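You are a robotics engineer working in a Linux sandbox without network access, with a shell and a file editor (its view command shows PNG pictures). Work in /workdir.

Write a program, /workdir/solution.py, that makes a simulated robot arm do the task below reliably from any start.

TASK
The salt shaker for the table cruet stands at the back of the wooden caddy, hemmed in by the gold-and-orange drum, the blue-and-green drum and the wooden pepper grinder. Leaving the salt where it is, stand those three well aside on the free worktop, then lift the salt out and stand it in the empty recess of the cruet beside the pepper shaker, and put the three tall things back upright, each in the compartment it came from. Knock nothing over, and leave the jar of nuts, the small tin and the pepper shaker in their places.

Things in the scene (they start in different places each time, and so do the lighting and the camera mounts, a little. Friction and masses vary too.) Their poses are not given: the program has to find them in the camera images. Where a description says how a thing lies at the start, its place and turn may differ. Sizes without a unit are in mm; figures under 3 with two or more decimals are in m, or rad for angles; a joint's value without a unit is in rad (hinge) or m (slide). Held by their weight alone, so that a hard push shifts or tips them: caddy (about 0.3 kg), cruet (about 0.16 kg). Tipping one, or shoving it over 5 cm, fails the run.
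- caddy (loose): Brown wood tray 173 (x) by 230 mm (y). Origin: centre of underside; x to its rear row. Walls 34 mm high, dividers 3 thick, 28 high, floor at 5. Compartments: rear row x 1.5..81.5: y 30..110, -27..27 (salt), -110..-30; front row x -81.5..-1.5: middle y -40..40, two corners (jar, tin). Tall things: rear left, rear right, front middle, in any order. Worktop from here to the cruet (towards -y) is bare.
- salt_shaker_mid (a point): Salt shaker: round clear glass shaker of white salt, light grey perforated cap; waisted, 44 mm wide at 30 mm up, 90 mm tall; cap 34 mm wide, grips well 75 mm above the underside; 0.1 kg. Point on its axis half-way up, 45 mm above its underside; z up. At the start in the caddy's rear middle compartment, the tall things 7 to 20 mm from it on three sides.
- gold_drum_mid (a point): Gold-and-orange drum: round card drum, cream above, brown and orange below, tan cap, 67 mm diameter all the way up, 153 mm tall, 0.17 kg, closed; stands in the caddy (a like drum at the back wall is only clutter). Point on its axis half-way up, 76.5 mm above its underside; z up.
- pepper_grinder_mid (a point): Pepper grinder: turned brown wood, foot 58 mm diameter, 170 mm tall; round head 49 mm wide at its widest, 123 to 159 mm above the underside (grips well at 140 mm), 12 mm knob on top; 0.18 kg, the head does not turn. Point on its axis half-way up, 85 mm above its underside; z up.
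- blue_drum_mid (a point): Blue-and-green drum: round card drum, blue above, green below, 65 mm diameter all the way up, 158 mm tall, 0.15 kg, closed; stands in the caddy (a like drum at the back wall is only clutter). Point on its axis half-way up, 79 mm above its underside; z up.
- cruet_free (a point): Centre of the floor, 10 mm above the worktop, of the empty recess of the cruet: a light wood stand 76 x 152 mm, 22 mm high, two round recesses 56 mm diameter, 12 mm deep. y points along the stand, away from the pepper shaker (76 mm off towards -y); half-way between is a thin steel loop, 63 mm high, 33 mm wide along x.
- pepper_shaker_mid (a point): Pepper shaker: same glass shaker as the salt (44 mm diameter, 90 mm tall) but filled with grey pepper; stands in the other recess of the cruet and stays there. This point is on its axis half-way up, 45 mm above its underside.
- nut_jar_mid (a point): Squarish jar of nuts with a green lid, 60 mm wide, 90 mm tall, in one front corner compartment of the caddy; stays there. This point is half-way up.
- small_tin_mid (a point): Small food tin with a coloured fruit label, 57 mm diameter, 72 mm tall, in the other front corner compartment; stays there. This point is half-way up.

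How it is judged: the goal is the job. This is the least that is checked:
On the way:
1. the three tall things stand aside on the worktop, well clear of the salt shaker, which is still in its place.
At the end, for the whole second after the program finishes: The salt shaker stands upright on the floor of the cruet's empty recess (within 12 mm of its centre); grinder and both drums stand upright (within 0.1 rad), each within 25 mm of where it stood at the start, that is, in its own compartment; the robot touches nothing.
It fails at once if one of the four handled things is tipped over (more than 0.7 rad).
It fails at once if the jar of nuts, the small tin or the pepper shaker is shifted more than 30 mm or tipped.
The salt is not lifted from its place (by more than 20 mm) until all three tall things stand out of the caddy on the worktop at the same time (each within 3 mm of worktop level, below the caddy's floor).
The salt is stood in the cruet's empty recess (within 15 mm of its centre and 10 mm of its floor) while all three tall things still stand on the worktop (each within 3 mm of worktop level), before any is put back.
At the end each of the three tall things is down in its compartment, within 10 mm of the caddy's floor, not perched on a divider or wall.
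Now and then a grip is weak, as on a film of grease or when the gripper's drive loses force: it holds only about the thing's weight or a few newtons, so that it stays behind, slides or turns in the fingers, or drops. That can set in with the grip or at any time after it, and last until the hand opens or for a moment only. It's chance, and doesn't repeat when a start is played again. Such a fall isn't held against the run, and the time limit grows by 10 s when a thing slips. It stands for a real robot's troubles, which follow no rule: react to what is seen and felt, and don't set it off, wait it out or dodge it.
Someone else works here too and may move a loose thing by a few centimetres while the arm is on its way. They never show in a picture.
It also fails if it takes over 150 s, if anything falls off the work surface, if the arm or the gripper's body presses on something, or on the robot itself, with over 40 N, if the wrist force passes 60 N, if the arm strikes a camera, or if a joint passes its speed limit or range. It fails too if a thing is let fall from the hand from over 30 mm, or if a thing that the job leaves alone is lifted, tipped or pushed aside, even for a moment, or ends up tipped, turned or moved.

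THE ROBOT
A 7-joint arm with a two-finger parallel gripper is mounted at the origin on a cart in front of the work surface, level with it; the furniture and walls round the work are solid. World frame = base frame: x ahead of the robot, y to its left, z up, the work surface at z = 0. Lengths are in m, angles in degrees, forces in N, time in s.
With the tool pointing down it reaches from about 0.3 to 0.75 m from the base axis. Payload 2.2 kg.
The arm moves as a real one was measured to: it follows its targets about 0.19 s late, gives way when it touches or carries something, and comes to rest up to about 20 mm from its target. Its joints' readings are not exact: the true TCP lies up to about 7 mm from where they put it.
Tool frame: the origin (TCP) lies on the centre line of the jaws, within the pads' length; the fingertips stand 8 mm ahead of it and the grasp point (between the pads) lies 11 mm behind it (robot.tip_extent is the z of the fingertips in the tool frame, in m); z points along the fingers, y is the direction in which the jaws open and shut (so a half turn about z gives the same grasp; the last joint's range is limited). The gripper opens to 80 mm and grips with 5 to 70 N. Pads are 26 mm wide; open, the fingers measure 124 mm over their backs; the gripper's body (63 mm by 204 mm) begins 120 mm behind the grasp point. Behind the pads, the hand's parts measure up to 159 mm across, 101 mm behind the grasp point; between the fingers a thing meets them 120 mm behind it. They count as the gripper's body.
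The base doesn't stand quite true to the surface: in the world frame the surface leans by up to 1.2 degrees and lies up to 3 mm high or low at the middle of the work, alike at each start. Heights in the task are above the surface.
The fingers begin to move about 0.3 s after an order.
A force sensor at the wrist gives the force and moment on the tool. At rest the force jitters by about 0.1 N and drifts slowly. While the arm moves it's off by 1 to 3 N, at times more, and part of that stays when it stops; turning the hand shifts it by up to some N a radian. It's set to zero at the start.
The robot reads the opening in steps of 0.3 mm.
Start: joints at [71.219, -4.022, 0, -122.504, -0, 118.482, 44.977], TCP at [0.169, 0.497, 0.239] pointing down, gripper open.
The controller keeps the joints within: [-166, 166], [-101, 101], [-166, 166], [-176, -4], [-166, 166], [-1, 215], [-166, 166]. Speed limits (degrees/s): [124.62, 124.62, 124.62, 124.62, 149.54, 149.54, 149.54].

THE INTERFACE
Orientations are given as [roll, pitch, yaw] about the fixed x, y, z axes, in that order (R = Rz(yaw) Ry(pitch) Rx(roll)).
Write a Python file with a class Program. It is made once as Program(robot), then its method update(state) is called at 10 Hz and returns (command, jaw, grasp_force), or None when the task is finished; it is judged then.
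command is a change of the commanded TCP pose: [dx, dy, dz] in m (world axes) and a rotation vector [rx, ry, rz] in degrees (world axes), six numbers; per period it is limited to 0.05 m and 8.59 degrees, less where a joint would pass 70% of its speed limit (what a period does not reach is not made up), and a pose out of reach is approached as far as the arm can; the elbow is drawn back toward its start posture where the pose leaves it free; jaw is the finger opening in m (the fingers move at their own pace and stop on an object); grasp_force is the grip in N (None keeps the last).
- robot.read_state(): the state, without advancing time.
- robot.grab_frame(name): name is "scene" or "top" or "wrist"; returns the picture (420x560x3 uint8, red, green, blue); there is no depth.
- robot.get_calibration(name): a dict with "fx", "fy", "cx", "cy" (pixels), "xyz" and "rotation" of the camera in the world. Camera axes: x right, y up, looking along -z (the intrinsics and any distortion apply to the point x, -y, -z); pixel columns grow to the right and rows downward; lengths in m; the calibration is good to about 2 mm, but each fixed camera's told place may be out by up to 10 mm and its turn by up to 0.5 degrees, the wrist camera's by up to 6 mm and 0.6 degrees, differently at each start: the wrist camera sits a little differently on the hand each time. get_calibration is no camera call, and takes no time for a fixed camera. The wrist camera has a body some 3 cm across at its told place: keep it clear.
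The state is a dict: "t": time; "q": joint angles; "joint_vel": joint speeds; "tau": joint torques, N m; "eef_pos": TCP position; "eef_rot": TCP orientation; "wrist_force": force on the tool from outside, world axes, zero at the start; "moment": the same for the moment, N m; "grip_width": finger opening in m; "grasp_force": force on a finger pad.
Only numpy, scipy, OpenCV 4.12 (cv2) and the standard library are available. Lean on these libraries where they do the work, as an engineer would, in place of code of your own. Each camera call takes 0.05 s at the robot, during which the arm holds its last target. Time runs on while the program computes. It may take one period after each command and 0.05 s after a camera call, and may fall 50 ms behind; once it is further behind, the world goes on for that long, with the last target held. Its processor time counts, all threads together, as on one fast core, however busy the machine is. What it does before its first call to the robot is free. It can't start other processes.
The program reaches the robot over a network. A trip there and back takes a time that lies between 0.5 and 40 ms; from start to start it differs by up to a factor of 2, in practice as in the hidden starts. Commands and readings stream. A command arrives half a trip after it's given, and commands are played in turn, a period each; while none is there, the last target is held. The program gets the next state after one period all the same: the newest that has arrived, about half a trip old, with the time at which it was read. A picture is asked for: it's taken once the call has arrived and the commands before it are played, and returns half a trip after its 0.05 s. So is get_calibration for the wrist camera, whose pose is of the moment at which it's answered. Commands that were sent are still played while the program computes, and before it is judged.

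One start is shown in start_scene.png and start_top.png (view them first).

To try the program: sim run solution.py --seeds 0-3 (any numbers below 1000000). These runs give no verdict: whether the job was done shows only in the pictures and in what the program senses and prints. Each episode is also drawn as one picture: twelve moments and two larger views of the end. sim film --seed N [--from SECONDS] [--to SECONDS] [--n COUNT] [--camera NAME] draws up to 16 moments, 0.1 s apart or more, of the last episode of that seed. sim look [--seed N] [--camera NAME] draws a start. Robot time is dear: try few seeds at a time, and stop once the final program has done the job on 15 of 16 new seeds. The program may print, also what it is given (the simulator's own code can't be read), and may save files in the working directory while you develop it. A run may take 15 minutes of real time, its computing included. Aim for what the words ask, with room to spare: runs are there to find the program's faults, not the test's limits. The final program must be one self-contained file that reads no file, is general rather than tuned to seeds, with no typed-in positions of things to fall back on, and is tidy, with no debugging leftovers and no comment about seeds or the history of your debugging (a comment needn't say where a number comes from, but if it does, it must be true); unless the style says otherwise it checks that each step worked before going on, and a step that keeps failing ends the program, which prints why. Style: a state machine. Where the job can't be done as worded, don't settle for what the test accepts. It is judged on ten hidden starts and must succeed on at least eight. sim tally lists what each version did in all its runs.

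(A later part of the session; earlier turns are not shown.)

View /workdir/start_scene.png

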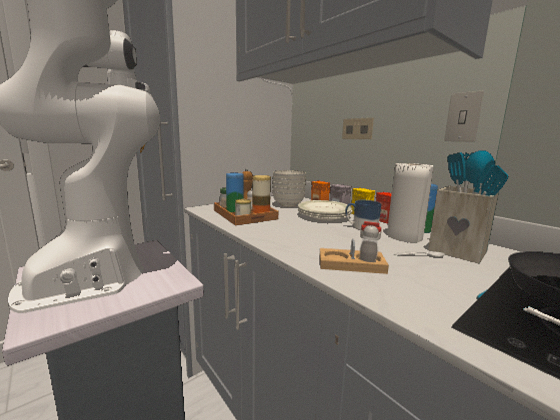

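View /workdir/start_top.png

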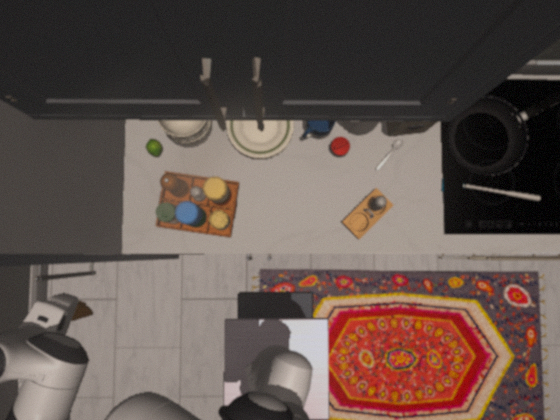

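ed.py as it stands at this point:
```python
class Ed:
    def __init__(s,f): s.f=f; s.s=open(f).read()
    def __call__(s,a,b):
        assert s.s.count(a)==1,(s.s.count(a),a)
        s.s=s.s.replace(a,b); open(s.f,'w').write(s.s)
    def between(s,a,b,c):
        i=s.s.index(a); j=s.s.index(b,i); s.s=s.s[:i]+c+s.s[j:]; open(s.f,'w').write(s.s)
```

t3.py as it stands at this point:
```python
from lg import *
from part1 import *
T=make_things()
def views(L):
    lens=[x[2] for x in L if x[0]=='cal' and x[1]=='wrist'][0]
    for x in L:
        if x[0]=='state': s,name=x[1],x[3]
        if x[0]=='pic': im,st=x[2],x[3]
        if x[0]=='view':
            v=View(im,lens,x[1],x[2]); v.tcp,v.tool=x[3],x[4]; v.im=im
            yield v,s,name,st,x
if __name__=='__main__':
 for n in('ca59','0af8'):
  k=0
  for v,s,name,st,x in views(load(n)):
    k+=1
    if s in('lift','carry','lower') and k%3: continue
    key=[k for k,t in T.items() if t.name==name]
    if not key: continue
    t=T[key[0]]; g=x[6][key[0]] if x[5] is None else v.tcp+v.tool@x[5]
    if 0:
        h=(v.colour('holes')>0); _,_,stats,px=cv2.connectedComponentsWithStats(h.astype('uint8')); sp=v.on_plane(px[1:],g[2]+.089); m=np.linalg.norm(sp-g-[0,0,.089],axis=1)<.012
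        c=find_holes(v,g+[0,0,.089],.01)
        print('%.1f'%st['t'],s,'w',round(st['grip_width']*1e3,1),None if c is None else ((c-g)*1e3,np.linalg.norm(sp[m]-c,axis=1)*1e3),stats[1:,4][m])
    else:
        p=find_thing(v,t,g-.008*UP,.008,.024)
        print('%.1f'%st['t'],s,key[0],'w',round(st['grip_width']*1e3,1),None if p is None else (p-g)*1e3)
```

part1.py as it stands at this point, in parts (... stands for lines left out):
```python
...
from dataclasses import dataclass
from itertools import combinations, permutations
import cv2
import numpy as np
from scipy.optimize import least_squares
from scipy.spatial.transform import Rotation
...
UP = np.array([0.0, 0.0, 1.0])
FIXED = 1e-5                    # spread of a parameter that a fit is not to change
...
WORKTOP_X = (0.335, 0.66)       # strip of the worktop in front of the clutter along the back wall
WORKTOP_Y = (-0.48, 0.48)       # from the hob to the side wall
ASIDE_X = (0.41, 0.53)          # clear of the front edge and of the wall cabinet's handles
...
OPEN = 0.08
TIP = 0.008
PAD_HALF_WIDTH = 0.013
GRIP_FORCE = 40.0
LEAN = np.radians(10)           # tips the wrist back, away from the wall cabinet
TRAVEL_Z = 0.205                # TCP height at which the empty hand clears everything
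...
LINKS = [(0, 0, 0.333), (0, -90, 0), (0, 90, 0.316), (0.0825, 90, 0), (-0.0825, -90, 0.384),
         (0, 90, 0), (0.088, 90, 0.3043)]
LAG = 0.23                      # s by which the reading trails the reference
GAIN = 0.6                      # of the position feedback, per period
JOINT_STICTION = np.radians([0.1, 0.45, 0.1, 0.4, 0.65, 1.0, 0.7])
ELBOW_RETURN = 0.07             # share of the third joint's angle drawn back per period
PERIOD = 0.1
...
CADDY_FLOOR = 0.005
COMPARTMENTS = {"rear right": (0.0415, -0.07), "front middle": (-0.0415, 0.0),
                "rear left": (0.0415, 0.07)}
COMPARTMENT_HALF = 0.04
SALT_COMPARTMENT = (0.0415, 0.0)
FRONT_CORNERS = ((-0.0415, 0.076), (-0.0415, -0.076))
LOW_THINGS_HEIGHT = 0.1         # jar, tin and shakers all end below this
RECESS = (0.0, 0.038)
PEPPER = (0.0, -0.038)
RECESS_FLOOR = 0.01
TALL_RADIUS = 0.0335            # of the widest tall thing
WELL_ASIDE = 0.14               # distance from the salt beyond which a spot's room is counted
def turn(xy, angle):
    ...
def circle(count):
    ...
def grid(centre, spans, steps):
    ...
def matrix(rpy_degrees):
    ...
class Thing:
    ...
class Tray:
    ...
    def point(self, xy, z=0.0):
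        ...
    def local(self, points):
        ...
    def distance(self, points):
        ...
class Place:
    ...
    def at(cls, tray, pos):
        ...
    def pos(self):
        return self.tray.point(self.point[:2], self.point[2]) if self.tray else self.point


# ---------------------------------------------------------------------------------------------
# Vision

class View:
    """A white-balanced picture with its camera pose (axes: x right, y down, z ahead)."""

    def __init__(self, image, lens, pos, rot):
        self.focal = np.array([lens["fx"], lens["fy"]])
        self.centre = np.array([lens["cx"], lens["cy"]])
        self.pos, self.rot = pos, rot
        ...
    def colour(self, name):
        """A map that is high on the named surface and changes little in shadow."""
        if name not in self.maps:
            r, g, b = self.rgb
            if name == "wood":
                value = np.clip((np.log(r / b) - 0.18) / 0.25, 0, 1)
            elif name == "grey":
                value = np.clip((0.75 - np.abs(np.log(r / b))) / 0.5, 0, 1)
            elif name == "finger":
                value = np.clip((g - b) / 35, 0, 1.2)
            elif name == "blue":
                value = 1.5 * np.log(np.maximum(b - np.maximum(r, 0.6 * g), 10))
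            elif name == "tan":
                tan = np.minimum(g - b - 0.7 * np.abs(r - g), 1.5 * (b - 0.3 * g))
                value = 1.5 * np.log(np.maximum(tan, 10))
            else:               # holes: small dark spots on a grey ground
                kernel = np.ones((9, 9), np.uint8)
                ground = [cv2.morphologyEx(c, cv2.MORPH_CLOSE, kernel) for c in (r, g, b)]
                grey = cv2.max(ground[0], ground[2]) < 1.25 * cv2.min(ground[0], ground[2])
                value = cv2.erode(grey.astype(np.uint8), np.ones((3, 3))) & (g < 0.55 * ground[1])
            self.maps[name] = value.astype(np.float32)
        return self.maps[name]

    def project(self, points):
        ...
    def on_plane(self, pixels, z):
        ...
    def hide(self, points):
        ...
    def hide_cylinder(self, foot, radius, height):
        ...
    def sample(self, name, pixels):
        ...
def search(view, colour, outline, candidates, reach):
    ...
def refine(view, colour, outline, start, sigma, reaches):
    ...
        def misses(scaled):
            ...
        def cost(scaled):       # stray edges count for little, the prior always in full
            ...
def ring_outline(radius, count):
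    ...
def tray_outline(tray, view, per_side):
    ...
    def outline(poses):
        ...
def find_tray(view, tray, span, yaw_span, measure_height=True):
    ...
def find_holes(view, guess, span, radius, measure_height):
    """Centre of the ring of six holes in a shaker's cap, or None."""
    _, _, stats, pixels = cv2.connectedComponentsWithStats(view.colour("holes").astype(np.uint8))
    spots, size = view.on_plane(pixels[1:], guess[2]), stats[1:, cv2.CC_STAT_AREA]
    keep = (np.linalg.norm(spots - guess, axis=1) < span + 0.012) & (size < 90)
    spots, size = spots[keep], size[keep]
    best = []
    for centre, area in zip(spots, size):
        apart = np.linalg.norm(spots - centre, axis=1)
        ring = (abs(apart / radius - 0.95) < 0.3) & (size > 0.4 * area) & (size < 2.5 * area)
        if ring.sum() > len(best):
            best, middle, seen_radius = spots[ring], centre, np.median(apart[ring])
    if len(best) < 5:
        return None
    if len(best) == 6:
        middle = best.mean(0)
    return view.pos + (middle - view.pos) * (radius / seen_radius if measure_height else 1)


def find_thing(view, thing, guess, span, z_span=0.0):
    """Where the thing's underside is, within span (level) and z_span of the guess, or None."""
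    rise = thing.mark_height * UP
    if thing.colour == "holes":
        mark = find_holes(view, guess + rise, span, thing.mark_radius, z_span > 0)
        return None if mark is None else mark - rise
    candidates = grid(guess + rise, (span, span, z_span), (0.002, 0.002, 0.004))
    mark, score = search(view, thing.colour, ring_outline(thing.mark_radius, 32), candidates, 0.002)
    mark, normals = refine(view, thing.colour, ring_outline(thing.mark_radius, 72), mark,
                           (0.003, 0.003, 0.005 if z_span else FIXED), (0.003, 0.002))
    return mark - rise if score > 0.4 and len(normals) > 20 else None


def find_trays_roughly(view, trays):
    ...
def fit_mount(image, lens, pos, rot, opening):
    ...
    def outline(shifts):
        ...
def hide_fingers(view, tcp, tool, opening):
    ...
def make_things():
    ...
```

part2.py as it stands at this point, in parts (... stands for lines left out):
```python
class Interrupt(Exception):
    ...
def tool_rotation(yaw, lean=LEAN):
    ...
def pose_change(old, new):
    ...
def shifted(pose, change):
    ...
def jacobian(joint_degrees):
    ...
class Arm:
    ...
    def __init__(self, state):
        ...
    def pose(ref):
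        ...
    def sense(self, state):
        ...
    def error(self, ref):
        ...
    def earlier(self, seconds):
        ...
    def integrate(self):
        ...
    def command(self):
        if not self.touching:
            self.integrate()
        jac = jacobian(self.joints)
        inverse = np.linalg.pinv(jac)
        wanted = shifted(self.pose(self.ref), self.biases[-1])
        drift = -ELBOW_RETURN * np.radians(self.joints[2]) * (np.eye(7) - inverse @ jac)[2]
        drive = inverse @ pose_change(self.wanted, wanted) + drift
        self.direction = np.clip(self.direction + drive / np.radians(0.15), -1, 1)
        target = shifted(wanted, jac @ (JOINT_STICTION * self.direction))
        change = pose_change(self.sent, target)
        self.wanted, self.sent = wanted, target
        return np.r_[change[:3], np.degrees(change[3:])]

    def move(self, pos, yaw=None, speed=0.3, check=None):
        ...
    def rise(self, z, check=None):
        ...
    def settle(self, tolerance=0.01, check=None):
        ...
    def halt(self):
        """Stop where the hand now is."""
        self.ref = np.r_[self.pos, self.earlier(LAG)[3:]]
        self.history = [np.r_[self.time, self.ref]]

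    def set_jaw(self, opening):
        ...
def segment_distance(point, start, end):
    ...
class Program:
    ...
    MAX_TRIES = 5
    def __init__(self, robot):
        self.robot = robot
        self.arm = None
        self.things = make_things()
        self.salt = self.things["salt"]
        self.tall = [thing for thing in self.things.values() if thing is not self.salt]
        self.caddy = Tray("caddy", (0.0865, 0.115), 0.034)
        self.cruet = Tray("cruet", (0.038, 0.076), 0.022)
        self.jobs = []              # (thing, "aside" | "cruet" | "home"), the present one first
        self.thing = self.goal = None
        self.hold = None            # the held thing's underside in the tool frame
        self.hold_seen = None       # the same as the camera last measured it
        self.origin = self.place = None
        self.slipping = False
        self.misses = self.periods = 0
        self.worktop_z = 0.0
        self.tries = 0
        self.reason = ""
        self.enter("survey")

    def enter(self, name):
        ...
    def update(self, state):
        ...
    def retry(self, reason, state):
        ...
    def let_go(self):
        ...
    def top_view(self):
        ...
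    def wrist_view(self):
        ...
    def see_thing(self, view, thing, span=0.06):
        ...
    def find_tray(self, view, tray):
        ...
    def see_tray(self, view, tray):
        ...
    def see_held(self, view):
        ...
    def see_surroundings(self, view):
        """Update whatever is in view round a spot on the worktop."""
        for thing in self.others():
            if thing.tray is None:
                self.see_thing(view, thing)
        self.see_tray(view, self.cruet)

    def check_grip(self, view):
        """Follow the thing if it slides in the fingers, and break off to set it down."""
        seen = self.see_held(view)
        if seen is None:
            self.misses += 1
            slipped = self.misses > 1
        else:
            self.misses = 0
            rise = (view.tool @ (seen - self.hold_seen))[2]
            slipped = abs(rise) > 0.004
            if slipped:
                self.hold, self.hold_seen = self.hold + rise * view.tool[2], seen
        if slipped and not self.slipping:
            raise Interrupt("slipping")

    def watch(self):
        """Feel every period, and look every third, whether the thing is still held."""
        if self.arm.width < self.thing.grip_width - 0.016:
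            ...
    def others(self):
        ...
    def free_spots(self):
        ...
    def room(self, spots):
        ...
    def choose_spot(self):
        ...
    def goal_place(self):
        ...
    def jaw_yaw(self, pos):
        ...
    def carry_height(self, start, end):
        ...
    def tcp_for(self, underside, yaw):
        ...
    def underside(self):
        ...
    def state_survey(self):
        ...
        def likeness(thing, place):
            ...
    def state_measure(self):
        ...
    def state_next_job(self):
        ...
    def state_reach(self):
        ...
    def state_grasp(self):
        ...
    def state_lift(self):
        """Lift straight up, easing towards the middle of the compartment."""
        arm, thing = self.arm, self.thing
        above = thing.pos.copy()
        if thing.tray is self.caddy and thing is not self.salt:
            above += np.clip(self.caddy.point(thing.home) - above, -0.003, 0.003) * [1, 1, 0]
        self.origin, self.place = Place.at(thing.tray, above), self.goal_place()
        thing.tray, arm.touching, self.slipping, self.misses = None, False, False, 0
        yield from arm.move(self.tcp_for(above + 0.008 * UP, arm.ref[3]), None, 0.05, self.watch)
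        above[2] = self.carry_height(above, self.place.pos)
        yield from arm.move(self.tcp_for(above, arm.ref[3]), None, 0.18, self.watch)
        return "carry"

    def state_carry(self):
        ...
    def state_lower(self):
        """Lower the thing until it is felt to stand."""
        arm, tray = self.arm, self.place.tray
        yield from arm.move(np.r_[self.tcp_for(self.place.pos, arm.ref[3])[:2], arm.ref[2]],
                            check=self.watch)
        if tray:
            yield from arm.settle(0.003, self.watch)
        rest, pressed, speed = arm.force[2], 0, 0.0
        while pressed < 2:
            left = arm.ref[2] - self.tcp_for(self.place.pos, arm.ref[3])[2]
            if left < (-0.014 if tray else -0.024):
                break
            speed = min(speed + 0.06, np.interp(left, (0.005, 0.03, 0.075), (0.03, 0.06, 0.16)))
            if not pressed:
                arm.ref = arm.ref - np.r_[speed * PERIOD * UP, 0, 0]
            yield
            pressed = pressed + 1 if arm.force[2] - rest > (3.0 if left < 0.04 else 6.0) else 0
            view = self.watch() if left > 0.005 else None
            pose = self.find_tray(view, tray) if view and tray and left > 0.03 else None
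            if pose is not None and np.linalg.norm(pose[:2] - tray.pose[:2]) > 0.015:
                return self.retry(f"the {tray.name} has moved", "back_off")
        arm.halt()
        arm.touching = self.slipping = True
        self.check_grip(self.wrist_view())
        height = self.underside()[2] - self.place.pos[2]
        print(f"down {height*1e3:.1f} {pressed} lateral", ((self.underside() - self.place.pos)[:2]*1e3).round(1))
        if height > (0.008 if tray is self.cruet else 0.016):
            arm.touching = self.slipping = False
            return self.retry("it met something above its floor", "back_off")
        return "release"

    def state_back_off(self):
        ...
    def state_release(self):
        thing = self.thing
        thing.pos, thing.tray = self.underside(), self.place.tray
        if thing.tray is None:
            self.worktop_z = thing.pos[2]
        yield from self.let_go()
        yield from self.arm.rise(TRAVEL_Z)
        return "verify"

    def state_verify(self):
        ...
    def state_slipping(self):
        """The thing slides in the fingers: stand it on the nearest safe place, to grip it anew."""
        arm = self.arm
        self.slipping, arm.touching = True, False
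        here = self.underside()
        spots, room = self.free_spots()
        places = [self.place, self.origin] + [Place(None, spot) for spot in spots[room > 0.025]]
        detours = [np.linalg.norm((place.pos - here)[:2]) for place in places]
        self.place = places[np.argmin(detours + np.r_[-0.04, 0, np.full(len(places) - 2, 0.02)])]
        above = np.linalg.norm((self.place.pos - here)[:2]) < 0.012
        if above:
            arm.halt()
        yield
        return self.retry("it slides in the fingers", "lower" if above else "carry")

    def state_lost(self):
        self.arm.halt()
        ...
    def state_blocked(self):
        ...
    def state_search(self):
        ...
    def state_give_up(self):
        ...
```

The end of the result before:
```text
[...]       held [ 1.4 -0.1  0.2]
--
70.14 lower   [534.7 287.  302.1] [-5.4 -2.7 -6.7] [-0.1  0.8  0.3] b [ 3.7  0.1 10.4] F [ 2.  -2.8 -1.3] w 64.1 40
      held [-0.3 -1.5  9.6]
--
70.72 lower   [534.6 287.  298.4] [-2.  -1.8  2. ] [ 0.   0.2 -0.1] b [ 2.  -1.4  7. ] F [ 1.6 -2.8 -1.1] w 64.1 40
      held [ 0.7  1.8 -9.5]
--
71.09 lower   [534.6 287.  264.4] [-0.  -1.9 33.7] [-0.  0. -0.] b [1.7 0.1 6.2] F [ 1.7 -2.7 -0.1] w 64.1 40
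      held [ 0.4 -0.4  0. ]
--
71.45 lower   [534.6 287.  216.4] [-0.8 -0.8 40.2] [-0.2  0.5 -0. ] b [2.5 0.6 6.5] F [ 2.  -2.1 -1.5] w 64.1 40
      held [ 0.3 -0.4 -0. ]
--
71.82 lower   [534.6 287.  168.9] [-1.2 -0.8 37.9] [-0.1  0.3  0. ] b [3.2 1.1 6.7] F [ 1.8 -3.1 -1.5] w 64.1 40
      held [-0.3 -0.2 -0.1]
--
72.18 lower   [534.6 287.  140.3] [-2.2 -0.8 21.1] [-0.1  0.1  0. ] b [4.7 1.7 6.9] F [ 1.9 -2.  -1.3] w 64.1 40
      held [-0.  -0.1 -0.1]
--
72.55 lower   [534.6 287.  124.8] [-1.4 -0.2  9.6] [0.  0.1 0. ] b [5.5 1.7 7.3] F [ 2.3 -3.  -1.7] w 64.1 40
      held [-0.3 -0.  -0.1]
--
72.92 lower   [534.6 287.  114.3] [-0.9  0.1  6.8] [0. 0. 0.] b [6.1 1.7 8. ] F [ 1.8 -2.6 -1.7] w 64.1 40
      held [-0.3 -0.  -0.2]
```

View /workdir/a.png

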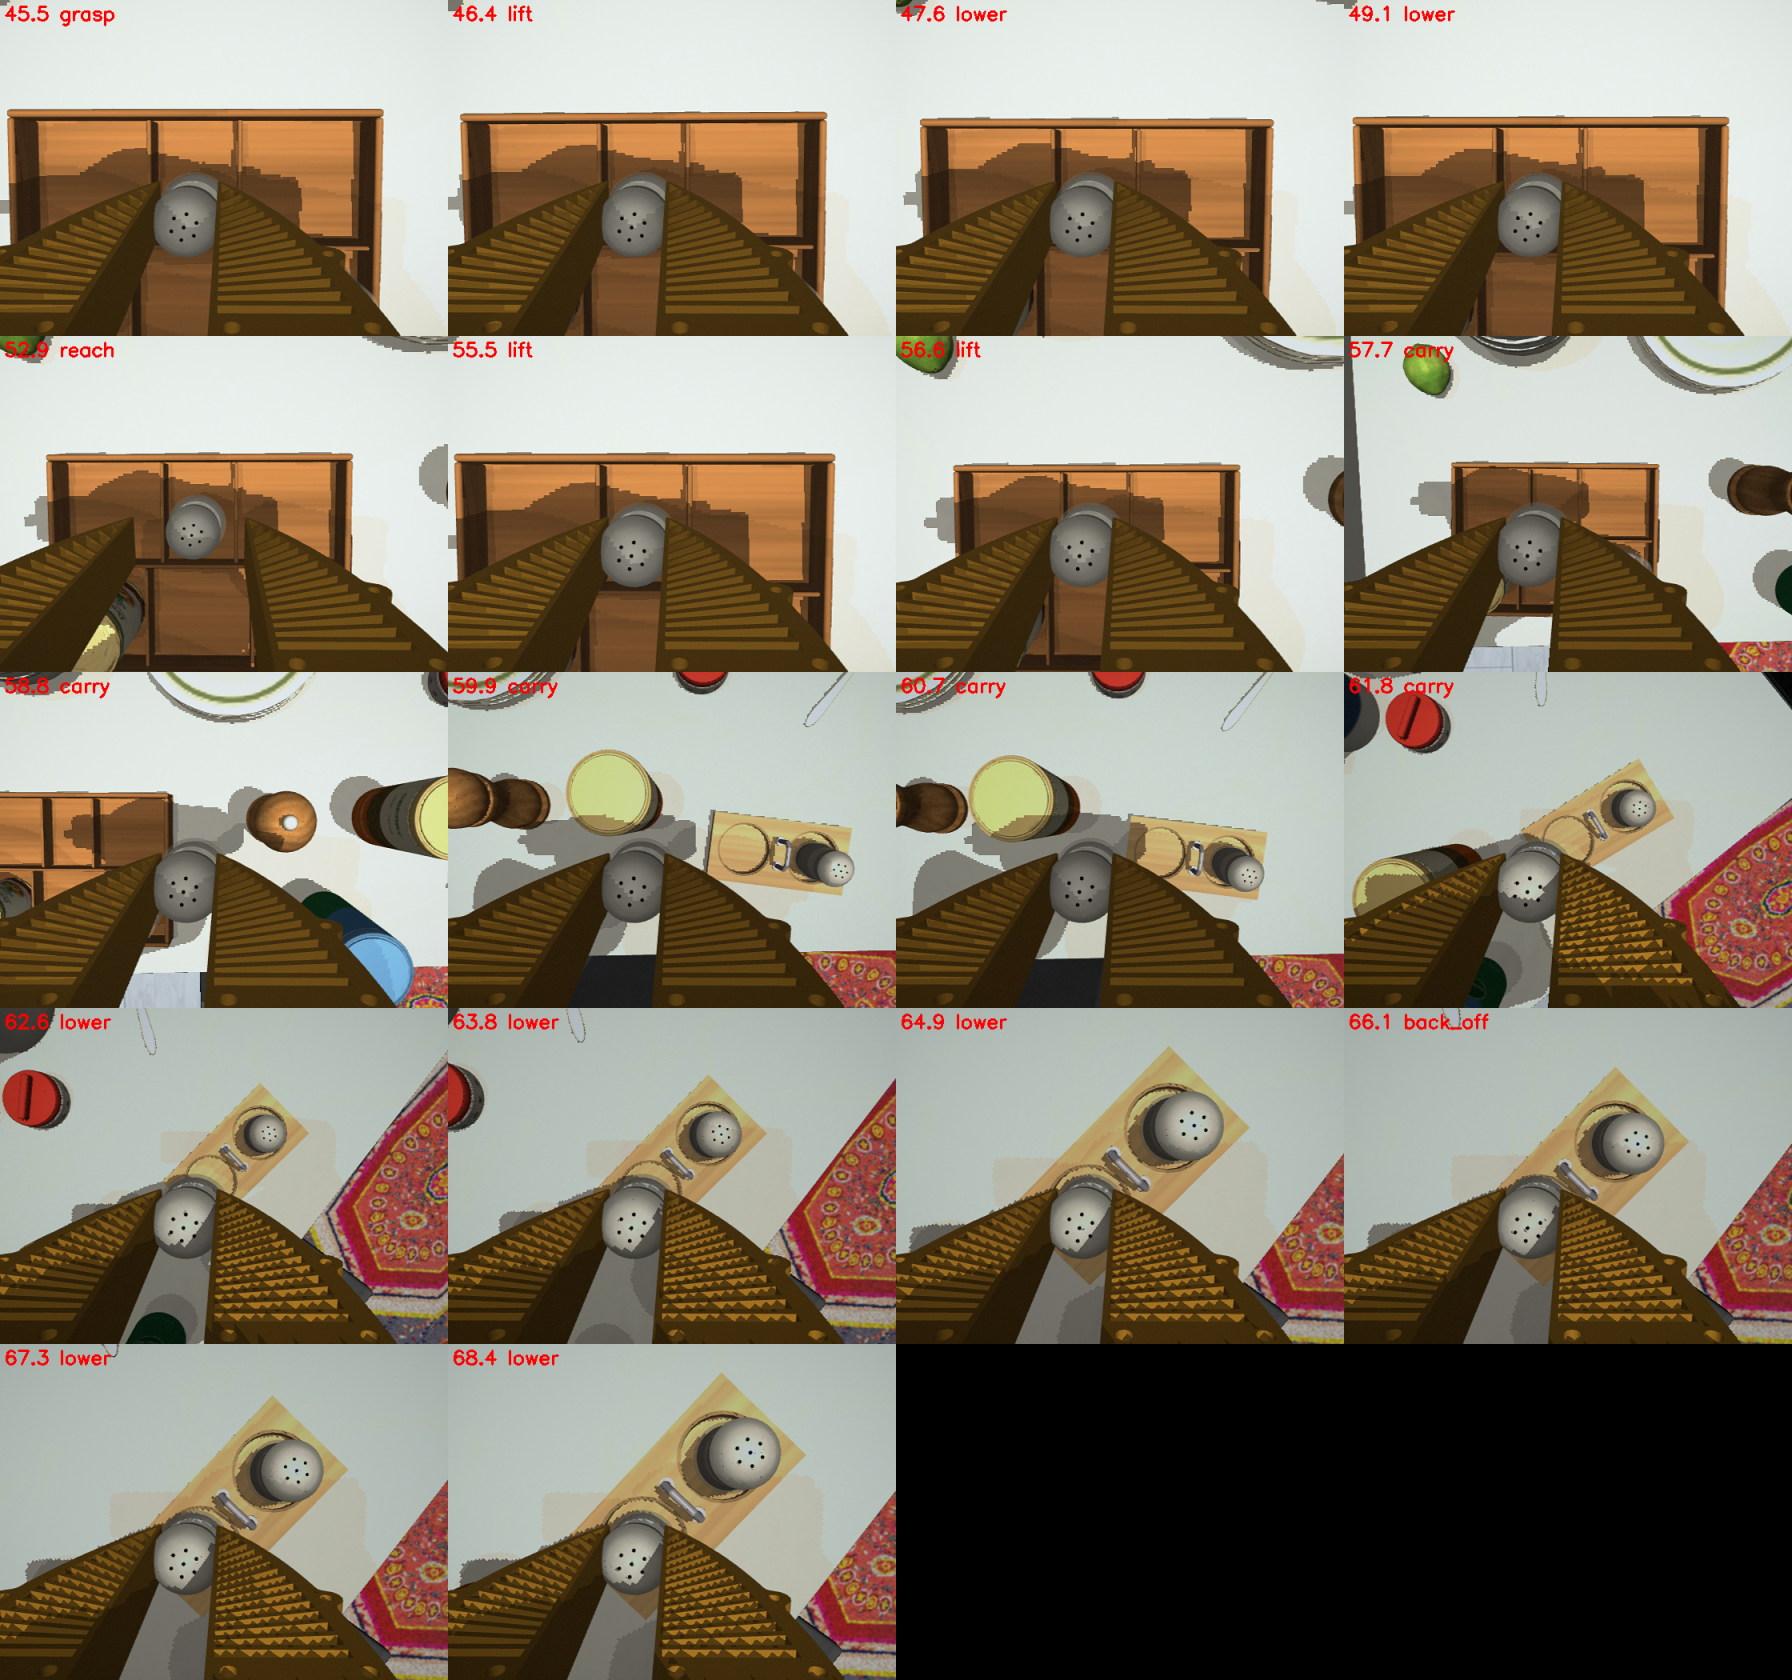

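```bash
cd /workdir; python3 - <<'E'
from ed import Ed
r=Ed('part1.py')
r("(g < 0.55 * ground[1])","(g < HT * ground[1])")
r("FIXED = ","HT = 0.55\nFIXED = ")
r.between("    best = []\n","def find_thing","""    best = None
    for centre in spots:
        offsets = (spots - centre)[:, :2] @ [1, 1j]
        near = np.flatnonzero(abs(abs(offsets) / radius - 0.95) < 0.3)
        for first in offsets[near]:
            corners = first * np.exp(1j * np.pi / 3 * np.arange(6))
            apart = abs(offsets[near, None] - corners)
            hit = apart.min(0) < 0.15 * radius
            merit = hit.sum() - apart.min(0)[hit].sum() / radius
            if hit.sum() >= 5 and (best is None or merit > best[0]):
                best = merit, centre, first, corners[hit], offsets[near[apart.argmin(0)[hit]]]
    if best is None:
        return None
    _, centre, first, corners, offsets = best
    scale, shift = np.polyfit(np.r_[0, corners], np.r_[0, offsets], 1)
    ray = centre + [shift.real, shift.imag, 0] - view.pos
    return view.pos + ray * (radius / abs(scale * first) if measure_height else 1)


""")
E
cat > t5.py <<'E'
from t3 import *
import part1,time
from collections import defaultdict
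res=defaultdict(list);bad=[]
for n in sys.argv[1:]:
  for v,s,name,st,x in views(load(n)):
    key=[k for k,t in T.items() if t.name==name]
    if not key: continue
    k=key[0];t=T[k]
    if x[5] is None:
        if s not in('reach','verify') or k!='salt': continue
        g=x[6][k];kk='saltfar'
    else: g=v.tcp+v.tool@x[5];kk=k
    for ht in ((.55,.45,.35) if k=='salt' else (0,)):
        part1.HT=ht;v.maps={}
        p=find_thing(v,t,g-.008*UP*(kk==k),.008,.024)
        z=np.nan if p is None else (p-g)[2]*1e3
        res[n,kk,ht].append(z)
        if ht in(0,.45) and kk==k and not abs(z-np.nanmedian(res[n,kk,ht][-8:]))<3: bad.append((n,st['t'],z,v.im))
for k,v in res.items():
    v=np.array(v);print(k,len(v),'none',np.isnan(v).sum(),np.nanpercentile(v,[0,5,50,95,100]))
print([b[:3] for b in bad])
if bad: cv2.imwrite('a.png',np.hstack([b[3][150:,80:400,::-1] for b in bad[:6]]))
E
python3 t5.py 9251 ce7c d9e7 98a1
```

View /workdir/a.png

```text
('9251', 'gold', 0) 16 none 0 [-1.8 -1.8 -1.6 -1.4 -1.3]
('9251', 'blue', 0) 17 none 0 [-1.8 -1.8 -1.5 -1.2 -1.1]
('9251', 'grinder', 0) 16 none 0 [-0.6 -0.4 -0.3 -0.1 -0.1]
('9251', 'saltfar', 0.55) 5 none 0 [-8.  -7.  -1.9 -0.5 -0.3]
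('9251', 'saltfar', 0.45) 5 none 0 [-8.  -6.6 -0.4  1.3  1.6]
('9251', 'saltfar', 0.35) 5 none 0 [-7.5 -5.9  0.9  1.1  1.1]
('9251', 'salt', 0.55) 48 none 1 [-5.7 -4.6 -1.6  2.  11.4]
('9251', 'salt', 0.45) 48 none 0 [-6.5 -5.9 -2.  -0.7 11.1]
('9251', 'salt', 0.35) 48 none 0 [-5.6 -5.2 -1.6 -1.  10.7]
('ce7c', 'grinder', 0) 38 none 0 [-0.1  0.1  0.3  0.5  0.6]
('ce7c', 'blue', 0) 42 none 0 [-1.4 -1.3 -1.1 -0.9 -0.9]
('ce7c', 'gold', 0) 43 none 0 [-11.4  -2.7  -2.3  -2.2   7.2]
('ce7c', 'saltfar', 0.55) 3 none 0 [-3.8 -3.7 -2.6 -0.2  0. ]
('ce7c', 'saltfar', 0.45) 3 none 0 [-6.3 -5.9 -2.4 -1.6 -1.5]
('ce7c', 'saltfar', 0.35) 3 none 0 [-4.8 -4.6 -2.3 -1.4 -1.3]
('ce7c', 'salt', 0.55) 32 none 0 [-0.6 -0.5 -0.2  0.3  0.5]
('ce7c', 'salt', 0.45) 32 none 0 [-0.9 -0.8 -0.2  0.5  0.7]
('ce7c', 'salt', 0.35) 32 none 0 [-1.  -0.8 -0.1  0.2  0.4]
('d9e7', 'blue', 0) 37 none 0 [-0.1 -0.1  0.2  0.4  0.5]
('d9e7', 'gold', 0) 35 none 0 [-0.9 -0.8 -0.6 -0.4 -0.3]
('d9e7', 'grinder', 0) 38 none 0 [-1.2 -1.  -0.6 -0.2 -0.1]
('d9e7', 'saltfar', 0.55) 3 none 0 [-3.7 -3.4 -0.9  1.   1.2]
('d9e7', 'saltfar', 0.45) 3 none 0 [-2.4 -2.3 -2.1  1.5  1.9]
('d9e7', 'saltfar', 0.35) 3 none 0 [-2.2 -2.1 -1.5  2.6  3.1]
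('d9e7', 'salt', 0.55) 25 none 0 [-0.3 -0.3  0.2  1.3  1.5]
('d9e7', 'salt', 0.45) 25 none 0 [0.1 0.2 0.6 1.1 1.5]
('d9e7', 'salt', 0.35) 25 none 0 [-0.8 -0.5 -0.1  0.4  0.5]
('98a1', 'gold', 0) 38 none 0 [0.1 0.1 0.3 0.6 0.8]
('98a1', 'blue', 0) 36 none 0 [0.  0.1 0.4 0.6 0.8]
('98a1', 'grinder', 0) 35 none 0 [2.7 2.9 3.3 3.5 3.6]
('98a1', 'saltfar', 0.55) 4 none 0 [-4.1 -3.8 -1.3  0.1  0.1]
('98a1', 'saltfar', 0.45) 4 none 0 [-3.8 -3.7 -1.5  0.1  0.1]
('98a1', 'saltfar', 0.35) 4 none 0 [-3.5 -3.3 -1.6  0.7  1. ]
('98a1', 'salt', 0.55) 31 none 0 [-0.4 -0.2  0.1  0.6  0.8]
('98a1', 'salt', 0.45) 31 none 0 [-0.5 -0.3  0.1  0.5  0.6]
('98a1', 'salt', 0.35) 31 none 0 [-0.5 -0.3  0.   0.5  0.5]
[('9251', 47.2583, np.float64(11.139635614944632)), ('9251', 65.7333, np.float64(-6.0918789836024025)), ('9251', 66.1, np.float64(-6.542671259570504)), ('9251', 68.0167, np.float64(-5.19437473903013)), ('ce7c', 70.425, np.float64(-11.443455626280935)), ('ce7c', 70.8917, np.float64(7.192886914021229))]
```

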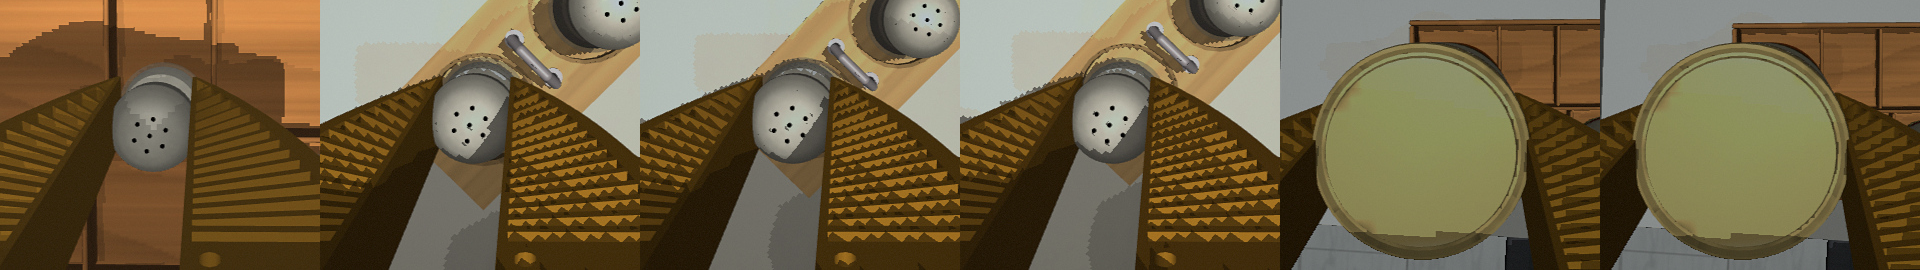

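```bash
cd /workdir; python3 - <<'E'
from ed import Ed
r=Ed('part1.py')
r("HT = 0.55\n","");r("g < HT * ground[1]","g < 0.42 * ground[1]")
r('''                value = 1.5 * np.log(np.maximum(b - np.maximum(r, 0.6 * g), 10))''','''                value = lid_map(b - np.maximum(r, 0.6 * g))''')
r('''                tan = np.minimum(g - b - 0.7 * np.abs(r - g), 1.5 * (b - 0.3 * g))
                value = 1.5 * np.log(np.maximum(tan, 10))''','''                value = lid_map(np.minimum(g - b - 0.7 * np.abs(r - g), 1.5 * (b - 0.3 * g)))''')
r('''class View:''','''def lid_map(strength):
    """Log of a colour's strength, with the thin grooves of a lid filled in."""
    return 1.5 * np.log(np.maximum(cv2.morphologyEx(strength, cv2.MORPH_CLOSE, np.ones((5, 5))), 10))


class View:''')
r('''    spots, size = view.on_plane(pixels[1:], guess[2]), stats[1:, cv2.CC_STAT_AREA]
    keep = (np.linalg.norm(spots - guess, axis=1) < span + 0.012) & (size < 90)
    spots, size = spots[keep], size[keep]
''','''    spots, size = view.on_plane(pixels[1:], guess[2]), stats[1:, cv2.CC_STAT_AREA]
    spots = spots[(np.linalg.norm(spots - guess, axis=1) < span + 0.012) & (size < 90)]
''')
r=Ed('part2.py')
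r('''        self.ref = np.r_[self.pos, self.earlier(LAG)[3:]]
        self.history = [np.r_[self.time, self.ref]]
''','''        self.ref = np.r_[self.pos, self.earlier(LAG)[3:]]
''')
r('''        if not self.touching:
            self.integrate()
        jac = jacobian(self.joints)
        inverse = np.linalg.pinv(jac)
        wanted = shifted(self.pose(self.ref), self.biases[-1])
        drift = -ELBOW_RETURN * np.radians(self.joints[2]) * (np.eye(7) - inverse @ jac)[2]
        drive = inverse @ pose_change(self.wanted, wanted) + drift
        self.direction = np.clip(self.direction + drive / np.radians(0.15), -1, 1)
''','''        """This period's command. The corrections are held while the hand touches down."""
        if not self.touching:
            self.integrate()
        wanted, jac = shifted(self.pose(self.ref), self.biases[-1]), jacobian(self.joints)
        if not self.touching:
            inverse = np.linalg.pinv(jac)
            drift = -ELBOW_RETURN * np.radians(self.joints[2]) * (np.eye(7) - inverse @ jac)[2]
            drive = inverse @ pose_change(self.wanted, wanted) + drift
            self.direction = np.clip(self.direction + drive / np.radians(0.15), -1, 1)
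''')
r.between("    def check_grip","    def watch",'''    def check_grip(self, view):
        """Follow the thing if two pictures show it slid in the fingers, and go to set it down."""
        for second in (False, True):
            seen = self.see_held(self.wrist_view() if second else view)
            if seen is not None and abs(seen[2] - self.hold_seen[2]) < 0.005:
                return
        if seen is not None:
            rise = (view.tool @ (seen - self.hold_seen))[2]
            self.hold, self.hold_seen = self.hold + rise * view.tool[2], seen
        if not self.slipping:
            raise Interrupt("slipping")

''')
r("        self.misses = self.periods = 0\n","        self.periods = 0\n")
r("thing.tray, arm.touching, self.slipping, self.misses = None, False, False, 0","thing.tray, arm.touching, self.slipping = None, False, False")
r('''        arm.halt()
        arm.touching = self.slipping = True
        self.check_grip(self.wrist_view())
        height = self.underside()[2] - self.place.pos[2]
        print(f"down {height*1e3:.1f} {pressed} lateral", ((self.underside() - self.place.pos)[:2]*1e3).round(1))
        if height > (0.008 if tray is self.cruet else 0.016):
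''','''        arm.ref = np.r_[arm.ref[:2], max(arm.ref[2], arm.pos[2] - 0.003), arm.ref[3:]]
        arm.touching = self.slipping = True
        view = self.wrist_view()
        self.check_grip(view)
        if tray:
            self.see_tray(view, tray)
        *aside, height = self.underside() - self.place.pos
        print(f"down {height*1e3:.1f} {pressed} lateral", ((self.underside() - self.place.pos)[:2]*1e3).round(1))
        on_recess_rim = tray is self.cruet and height > 0.007 and np.linalg.norm(aside) > 0.006
        if height > 0.016 or on_recess_rim:
''')
r('''        if thing.tray is None:
            self.worktop_z = thing.pos[2]
''','''        if thing.tray is None:
            self.worktop_z = thing.pos[2]
''')
r('''        if tray:
            yield from arm.settle(0.003, self.watch)
''','''        if tray and np.linalg.norm(arm.error(arm.ref)[:2]) > 0.004:
            yield from arm.settle(0.004, self.watch)
''')
r('''        self.origin, self.place = Place.at''','''        self.origin, self.place = Place.at''')
E
python3 t5.py 9251 ce7c | grep -v -E "0.55|0.35"; python3 lg.py 9251 43 45.2; cat > t6.py <<'E'
from t3 import *
for n in sys.argv[1:]:
  last=None
  for x in load(n):
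    if x[0]=='state': s=x[1]
    if x[0]=='pic': t=x[3]['t']
    if x[0]=='view':
        c=np.r_[x[7],x[8]]*([1e3,1e3,1e3,57.3]*2)
        if last is None or abs(c-last).max()>.05: print(n,'%.1f'%t,s,c)
        last=c
E
python3 t6.py 9251 ce7c
```

```text
('9251', 'gold', 0) 16 none 0 [-1.9 -1.8 -1.7 -1.5 -1.5]
('9251', 'blue', 0) 17 none 0 [-1.8 -1.8 -1.5 -1.3 -1.2]
('9251', 'grinder', 0) 16 none 0 [-0.6 -0.4 -0.3 -0.1 -0.1]
('9251', 'saltfar', 0.45) 5 none 0 [-8.  -6.6 -0.2  0.6  0.7]
('9251', 'salt', 0.45) 48 none 0 [-6.2 -5.8 -2.  -0.9 11.4]
('ce7c', 'grinder', 0) 38 none 0 [-0.1  0.1  0.3  0.5  0.6]
('ce7c', 'blue', 0) 42 none 0 [-1.4 -1.4 -1.2 -1.  -0.9]
('ce7c', 'gold', 0) 43 none 0 [-2.9 -2.7 -2.4 -2.2  7.1]
('ce7c', 'saltfar', 0.45) 3 none 0 [-6.2 -6.  -4.  -1.9 -1.6]
('ce7c', 'salt', 0.45) 32 none 0 [-0.9 -0.7 -0.1  0.4  0.5]
[('9251', 47.2583, np.float64(11.432975290552621)), ('9251', 65.7333, np.float64(-6.173549463072206)), ('9251', 66.1, np.float64(-6.097237654085958)), ('9251', 68.0167, np.float64(-4.964355084153868)), ('ce7c', 70.8917, np.float64(7.115401549818795))]
43.19 reach   [518.4 239.5 132.1] [ 3.1  0.6 -1.2] [ 0.2 -0.3  0. ] b [ 2.  -0.8  5.9] F [ 1.6 -0.6  0.1] w 58.0 0
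43.29 grasp   [518.4 239.5 132.1] [ 3.3  0.7 -0.5] [ 0.2 -0.3  0. ] b [ 1.4 -1.2  5.7] F [ 1.5 -1.   0.1] w 58.0 0
43.39 grasp   [518.4 239.5 132.1] [ 3.2  0.9 -0.1] [ 0.2 -0.3  0. ] b [ 0.9 -1.3  5.6] F [ 1.7 -0.7  0.2] w 58.0 0
43.49 grasp   [518.4 239.5 129.4] [2.2 0.1 2.2] [ 0.1 -0.2 -0. ] b [ 0.7 -0.9  6. ] F [ 1.6 -0.7  0.3] w 58.0 0
43.59 grasp   [518.4 239.5 122.2] [ 1.4 -0.2  8.8] [-0.  -0.1 -0. ] b [ 0.4 -0.8  6.5] F [ 1.5 -0.9  0.1] w 58.0 0
43.69 grasp   [518.4 239.5 112. ] [ 0.8 -0.3 18.5] [-0.  -0.  -0.1] b [ 0.3 -0.8  6.7] F [ 1.8 -1.1  0.3] w 58.0 0
43.79 grasp   [518.4 239.5 100.3] [-0.7 -0.4 28.7] [-0.1  0.1 -0.1] b [ 1.  -0.7  6.7] F [ 1.8 -0.7  1.1] w 58.0 0
43.89 grasp   [518.4 239.5  88.6] [-2.5 -0.7 36. ] [-0.1  0.1 -0. ] b [ 2.3 -0.4  6.7] F [ 1.7 -0.4  1.1] w 58.0 0
43.99 grasp   [518.4 239.5  78.4] [-3.6 -1.1 38.1] [-0.1  0.   0. ] b [3.3 0.  6.7] F [ 1.7 -0.9  0.8] w 58.0 0
44.09 grasp   [518.4 239.5  71.1] [-3.8 -1.5 34.1] [-0.1 -0.   0. ] b [4.  0.4 6.6] F [ 1.5 -1.1  0.6] w 58.0 0
44.19 grasp   [518.4 239.5  68.4] [-3.5 -1.7 24.6] [-0.1  0.1  0. ] b [4.7 0.9 6.6] F [ 1.2 -1.3  0.7] w 58.0 0
44.29 grasp   [518.4 239.5  68.4] [-3.  -1.6 13.1] [-0.1  0.2  0. ] b [5.3 1.2 6.6] F [ 1.8 -1.2  0. ] w 58.0 0
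44.39 grasp   [518.4 239.5  68.4] [-2.8 -1.3  4.4] [-0.   0.3  0. ] b [6.  1.4 6.6] F [ 1.5 -0.9 -0.6] w 58.0 0
44.49 grasp   [518.4 239.5  68.4] [-2.5 -0.8  0.1] [0.1 0.2 0. ] b [6.5 1.4 6.7] F [ 1.4 -0.7 -0.1] w 58.0 0
44.59 grasp   [518.4 239.5  68.4] [-1.5 -0.   0. ] [0.1 0.1 0. ] b [6.5 1.4 6.7] F [ 1.3 -1.   0.4] w 58.0 0
44.76 grasp   [518.4 239.5  68.4] [2.1 1.9 3. ] [ 0.3 -0.4  0.1] b [6.5 1.4 6.7] F [ 2.1 -1.2  0.2] w 58.0 0
44.86 grasp   [518.4 239.5  68.4] [3.5 2.5 4.2] [ 0.3 -0.5  0.1] b [6.5 1.4 6.7] F [ 1.7 -0.8  0.4] w 58.0 0
44.96 grasp   [518.4 239.5  68.4] [3.9 2.4 4.5] [ 0.3 -0.6  0. ] b [6.5 1.4 6.7] F [ 1.4 -0.8  0.2] w 58.0 0
45.06 grasp   [518.4 239.5  68.4] [3.9 2.2 4.4] [ 0.3 -0.6  0. ] b [6.5 1.4 6.7] F [ 1.5 -0.9  0.1] w 53.1 0
45.16 grasp   [518.4 239.5  68.4] [4.  2.  4.4] [ 0.3 -0.6  0. ] b [6.5 1.4 6.7] F [ 1.4 -0.8  0.3] w 43.8 0
9251 3.2 measure [ 487.8  242.4   -0.    -2.2  468.9 -278.1   -0.    -8.9]
9251 4.7 reach [ 492.7  239.9   -0.    -2.5  468.9 -278.1   -0.    -8.9]
9251 6.5 grasp [ 491.7  241.3   -0.    -1.8  468.9 -278.1   -0.    -8.9]
9251 10.9 lower [ 491.7  241.3   -0.    -1.8  472.6 -289.    -0.    -8.5]
9251 18.4 grasp [ 492.1  240.8   -0.    -1.3  472.6 -289.    -0.    -8.5]
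9251 23.1 lower [ 492.1  240.8   -0.    -1.3  475.2 -287.2   -0.    -8.6]
9251 31.5 grasp [ 493.3  240.5   -1.4   -1.9  475.2 -287.2   -0.    -8.6]
9251 36.6 lower [ 493.3  240.5   -1.4   -1.9  475.4 -287.8   -0.    -7.1]
9251 43.0 reach [ 492.6  240.    -2.9   -1.7  475.4 -287.8   -0.    -7.1]
9251 44.7 grasp [ 492.4  242.1   -2.6   -1.6  475.4 -287.8   -0.    -7.1]
9251 51.7 reach [ 490.9  241.    -2.4   -1.9  475.4 -287.8   -0.    -7.1]
9251 52.9 reach [ 489.7  240.1   -3.4   -1.8  475.4 -287.8   -0.    -7.1]
9251 54.4 grasp [ 490.1  241.6   -2.7   -1.6  475.4 -287.8   -0.    -7.1]
9251 60.7 carry [ 490.1  241.6   -2.7   -1.6  472.4 -286.3   -0.    -8.6]
9251 62.6 lower [ 490.1  241.6   -2.7   -1.6  471.5 -287.1   -0.    -8.8]
ce7c 3.0 measure [ 491.7  217.4   -0.     3.9  480.1 -358.3   -0.    53.6]
ce7c 4.5 reach [ 497.9  215.7   -0.     3.8  480.1 -358.3   -0.    53.6]
ce7c 6.4 grasp [ 496.7  217.    -0.     4.3  480.1 -358.3   -0.    53.6]
ce7c 11.4 lower [ 496.7  217.    -0.     4.3  478.9 -361.1    0.    53.7]
ce7c 19.1 grasp [ 496.4  217.    -0.     4.6  478.9 -361.1    0.    53.7]
ce7c 31.8 grasp [ 498.7  217.4   -0.     4.2  478.9 -361.1    0.    53.7]
ce7c 43.2 reach [ 498.5  215.5   -1.8    4.3  478.9 -361.1    0.    53.7]
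ce7c 44.8 grasp [ 497.8  217.8   -2.7    4.4  478.9 -361.1    0.    53.7]
ce7c 51.8 carry [ 497.8  217.8   -2.7    4.4  477.6 -361.7    0.    53.6]
ce7c 53.0 lower [ 497.8  217.8   -2.7    4.4  476.5 -359.3    0.    53.5]
ce7c 61.1 reach [ 497.8  217.8   -2.7    4.4  477.8 -359.6    0.    53.6]
ce7c 69.2 carry [ 498.   213.5   -2.7    4.1  477.8 -359.6    0.    53.6]
ce7c 70.4 lower [ 499.4  213.9   -2.7    4.   477.8 -359.6    0.    53.6]
ce7c 77.0 reach [ 497.1  215.4   -2.7    4.1  477.8 -359.6    0.    53.6]
ce7c 84.9 carry [ 496.8  213.5   -2.7    4.1  477.8 -359.6    0.    53.6]
ce7c 86.4 lower [ 496.7  214.9   -1.1    4.4  477.8 -359.6    0.    53.6]
ce7c 93.3 reach [ 495.3  216.1   -1.1    4.6  477.8 -359.6    0.    53.6]
ce7c 102.7 carry [ 495.1  215.4   -1.1    4.3  477.8 -359.6    0.    53.6]
ce7c 103.8 lower [ 496.5  215.4   -1.1    4.1  477.8 -359.6    0.    53.6]
```

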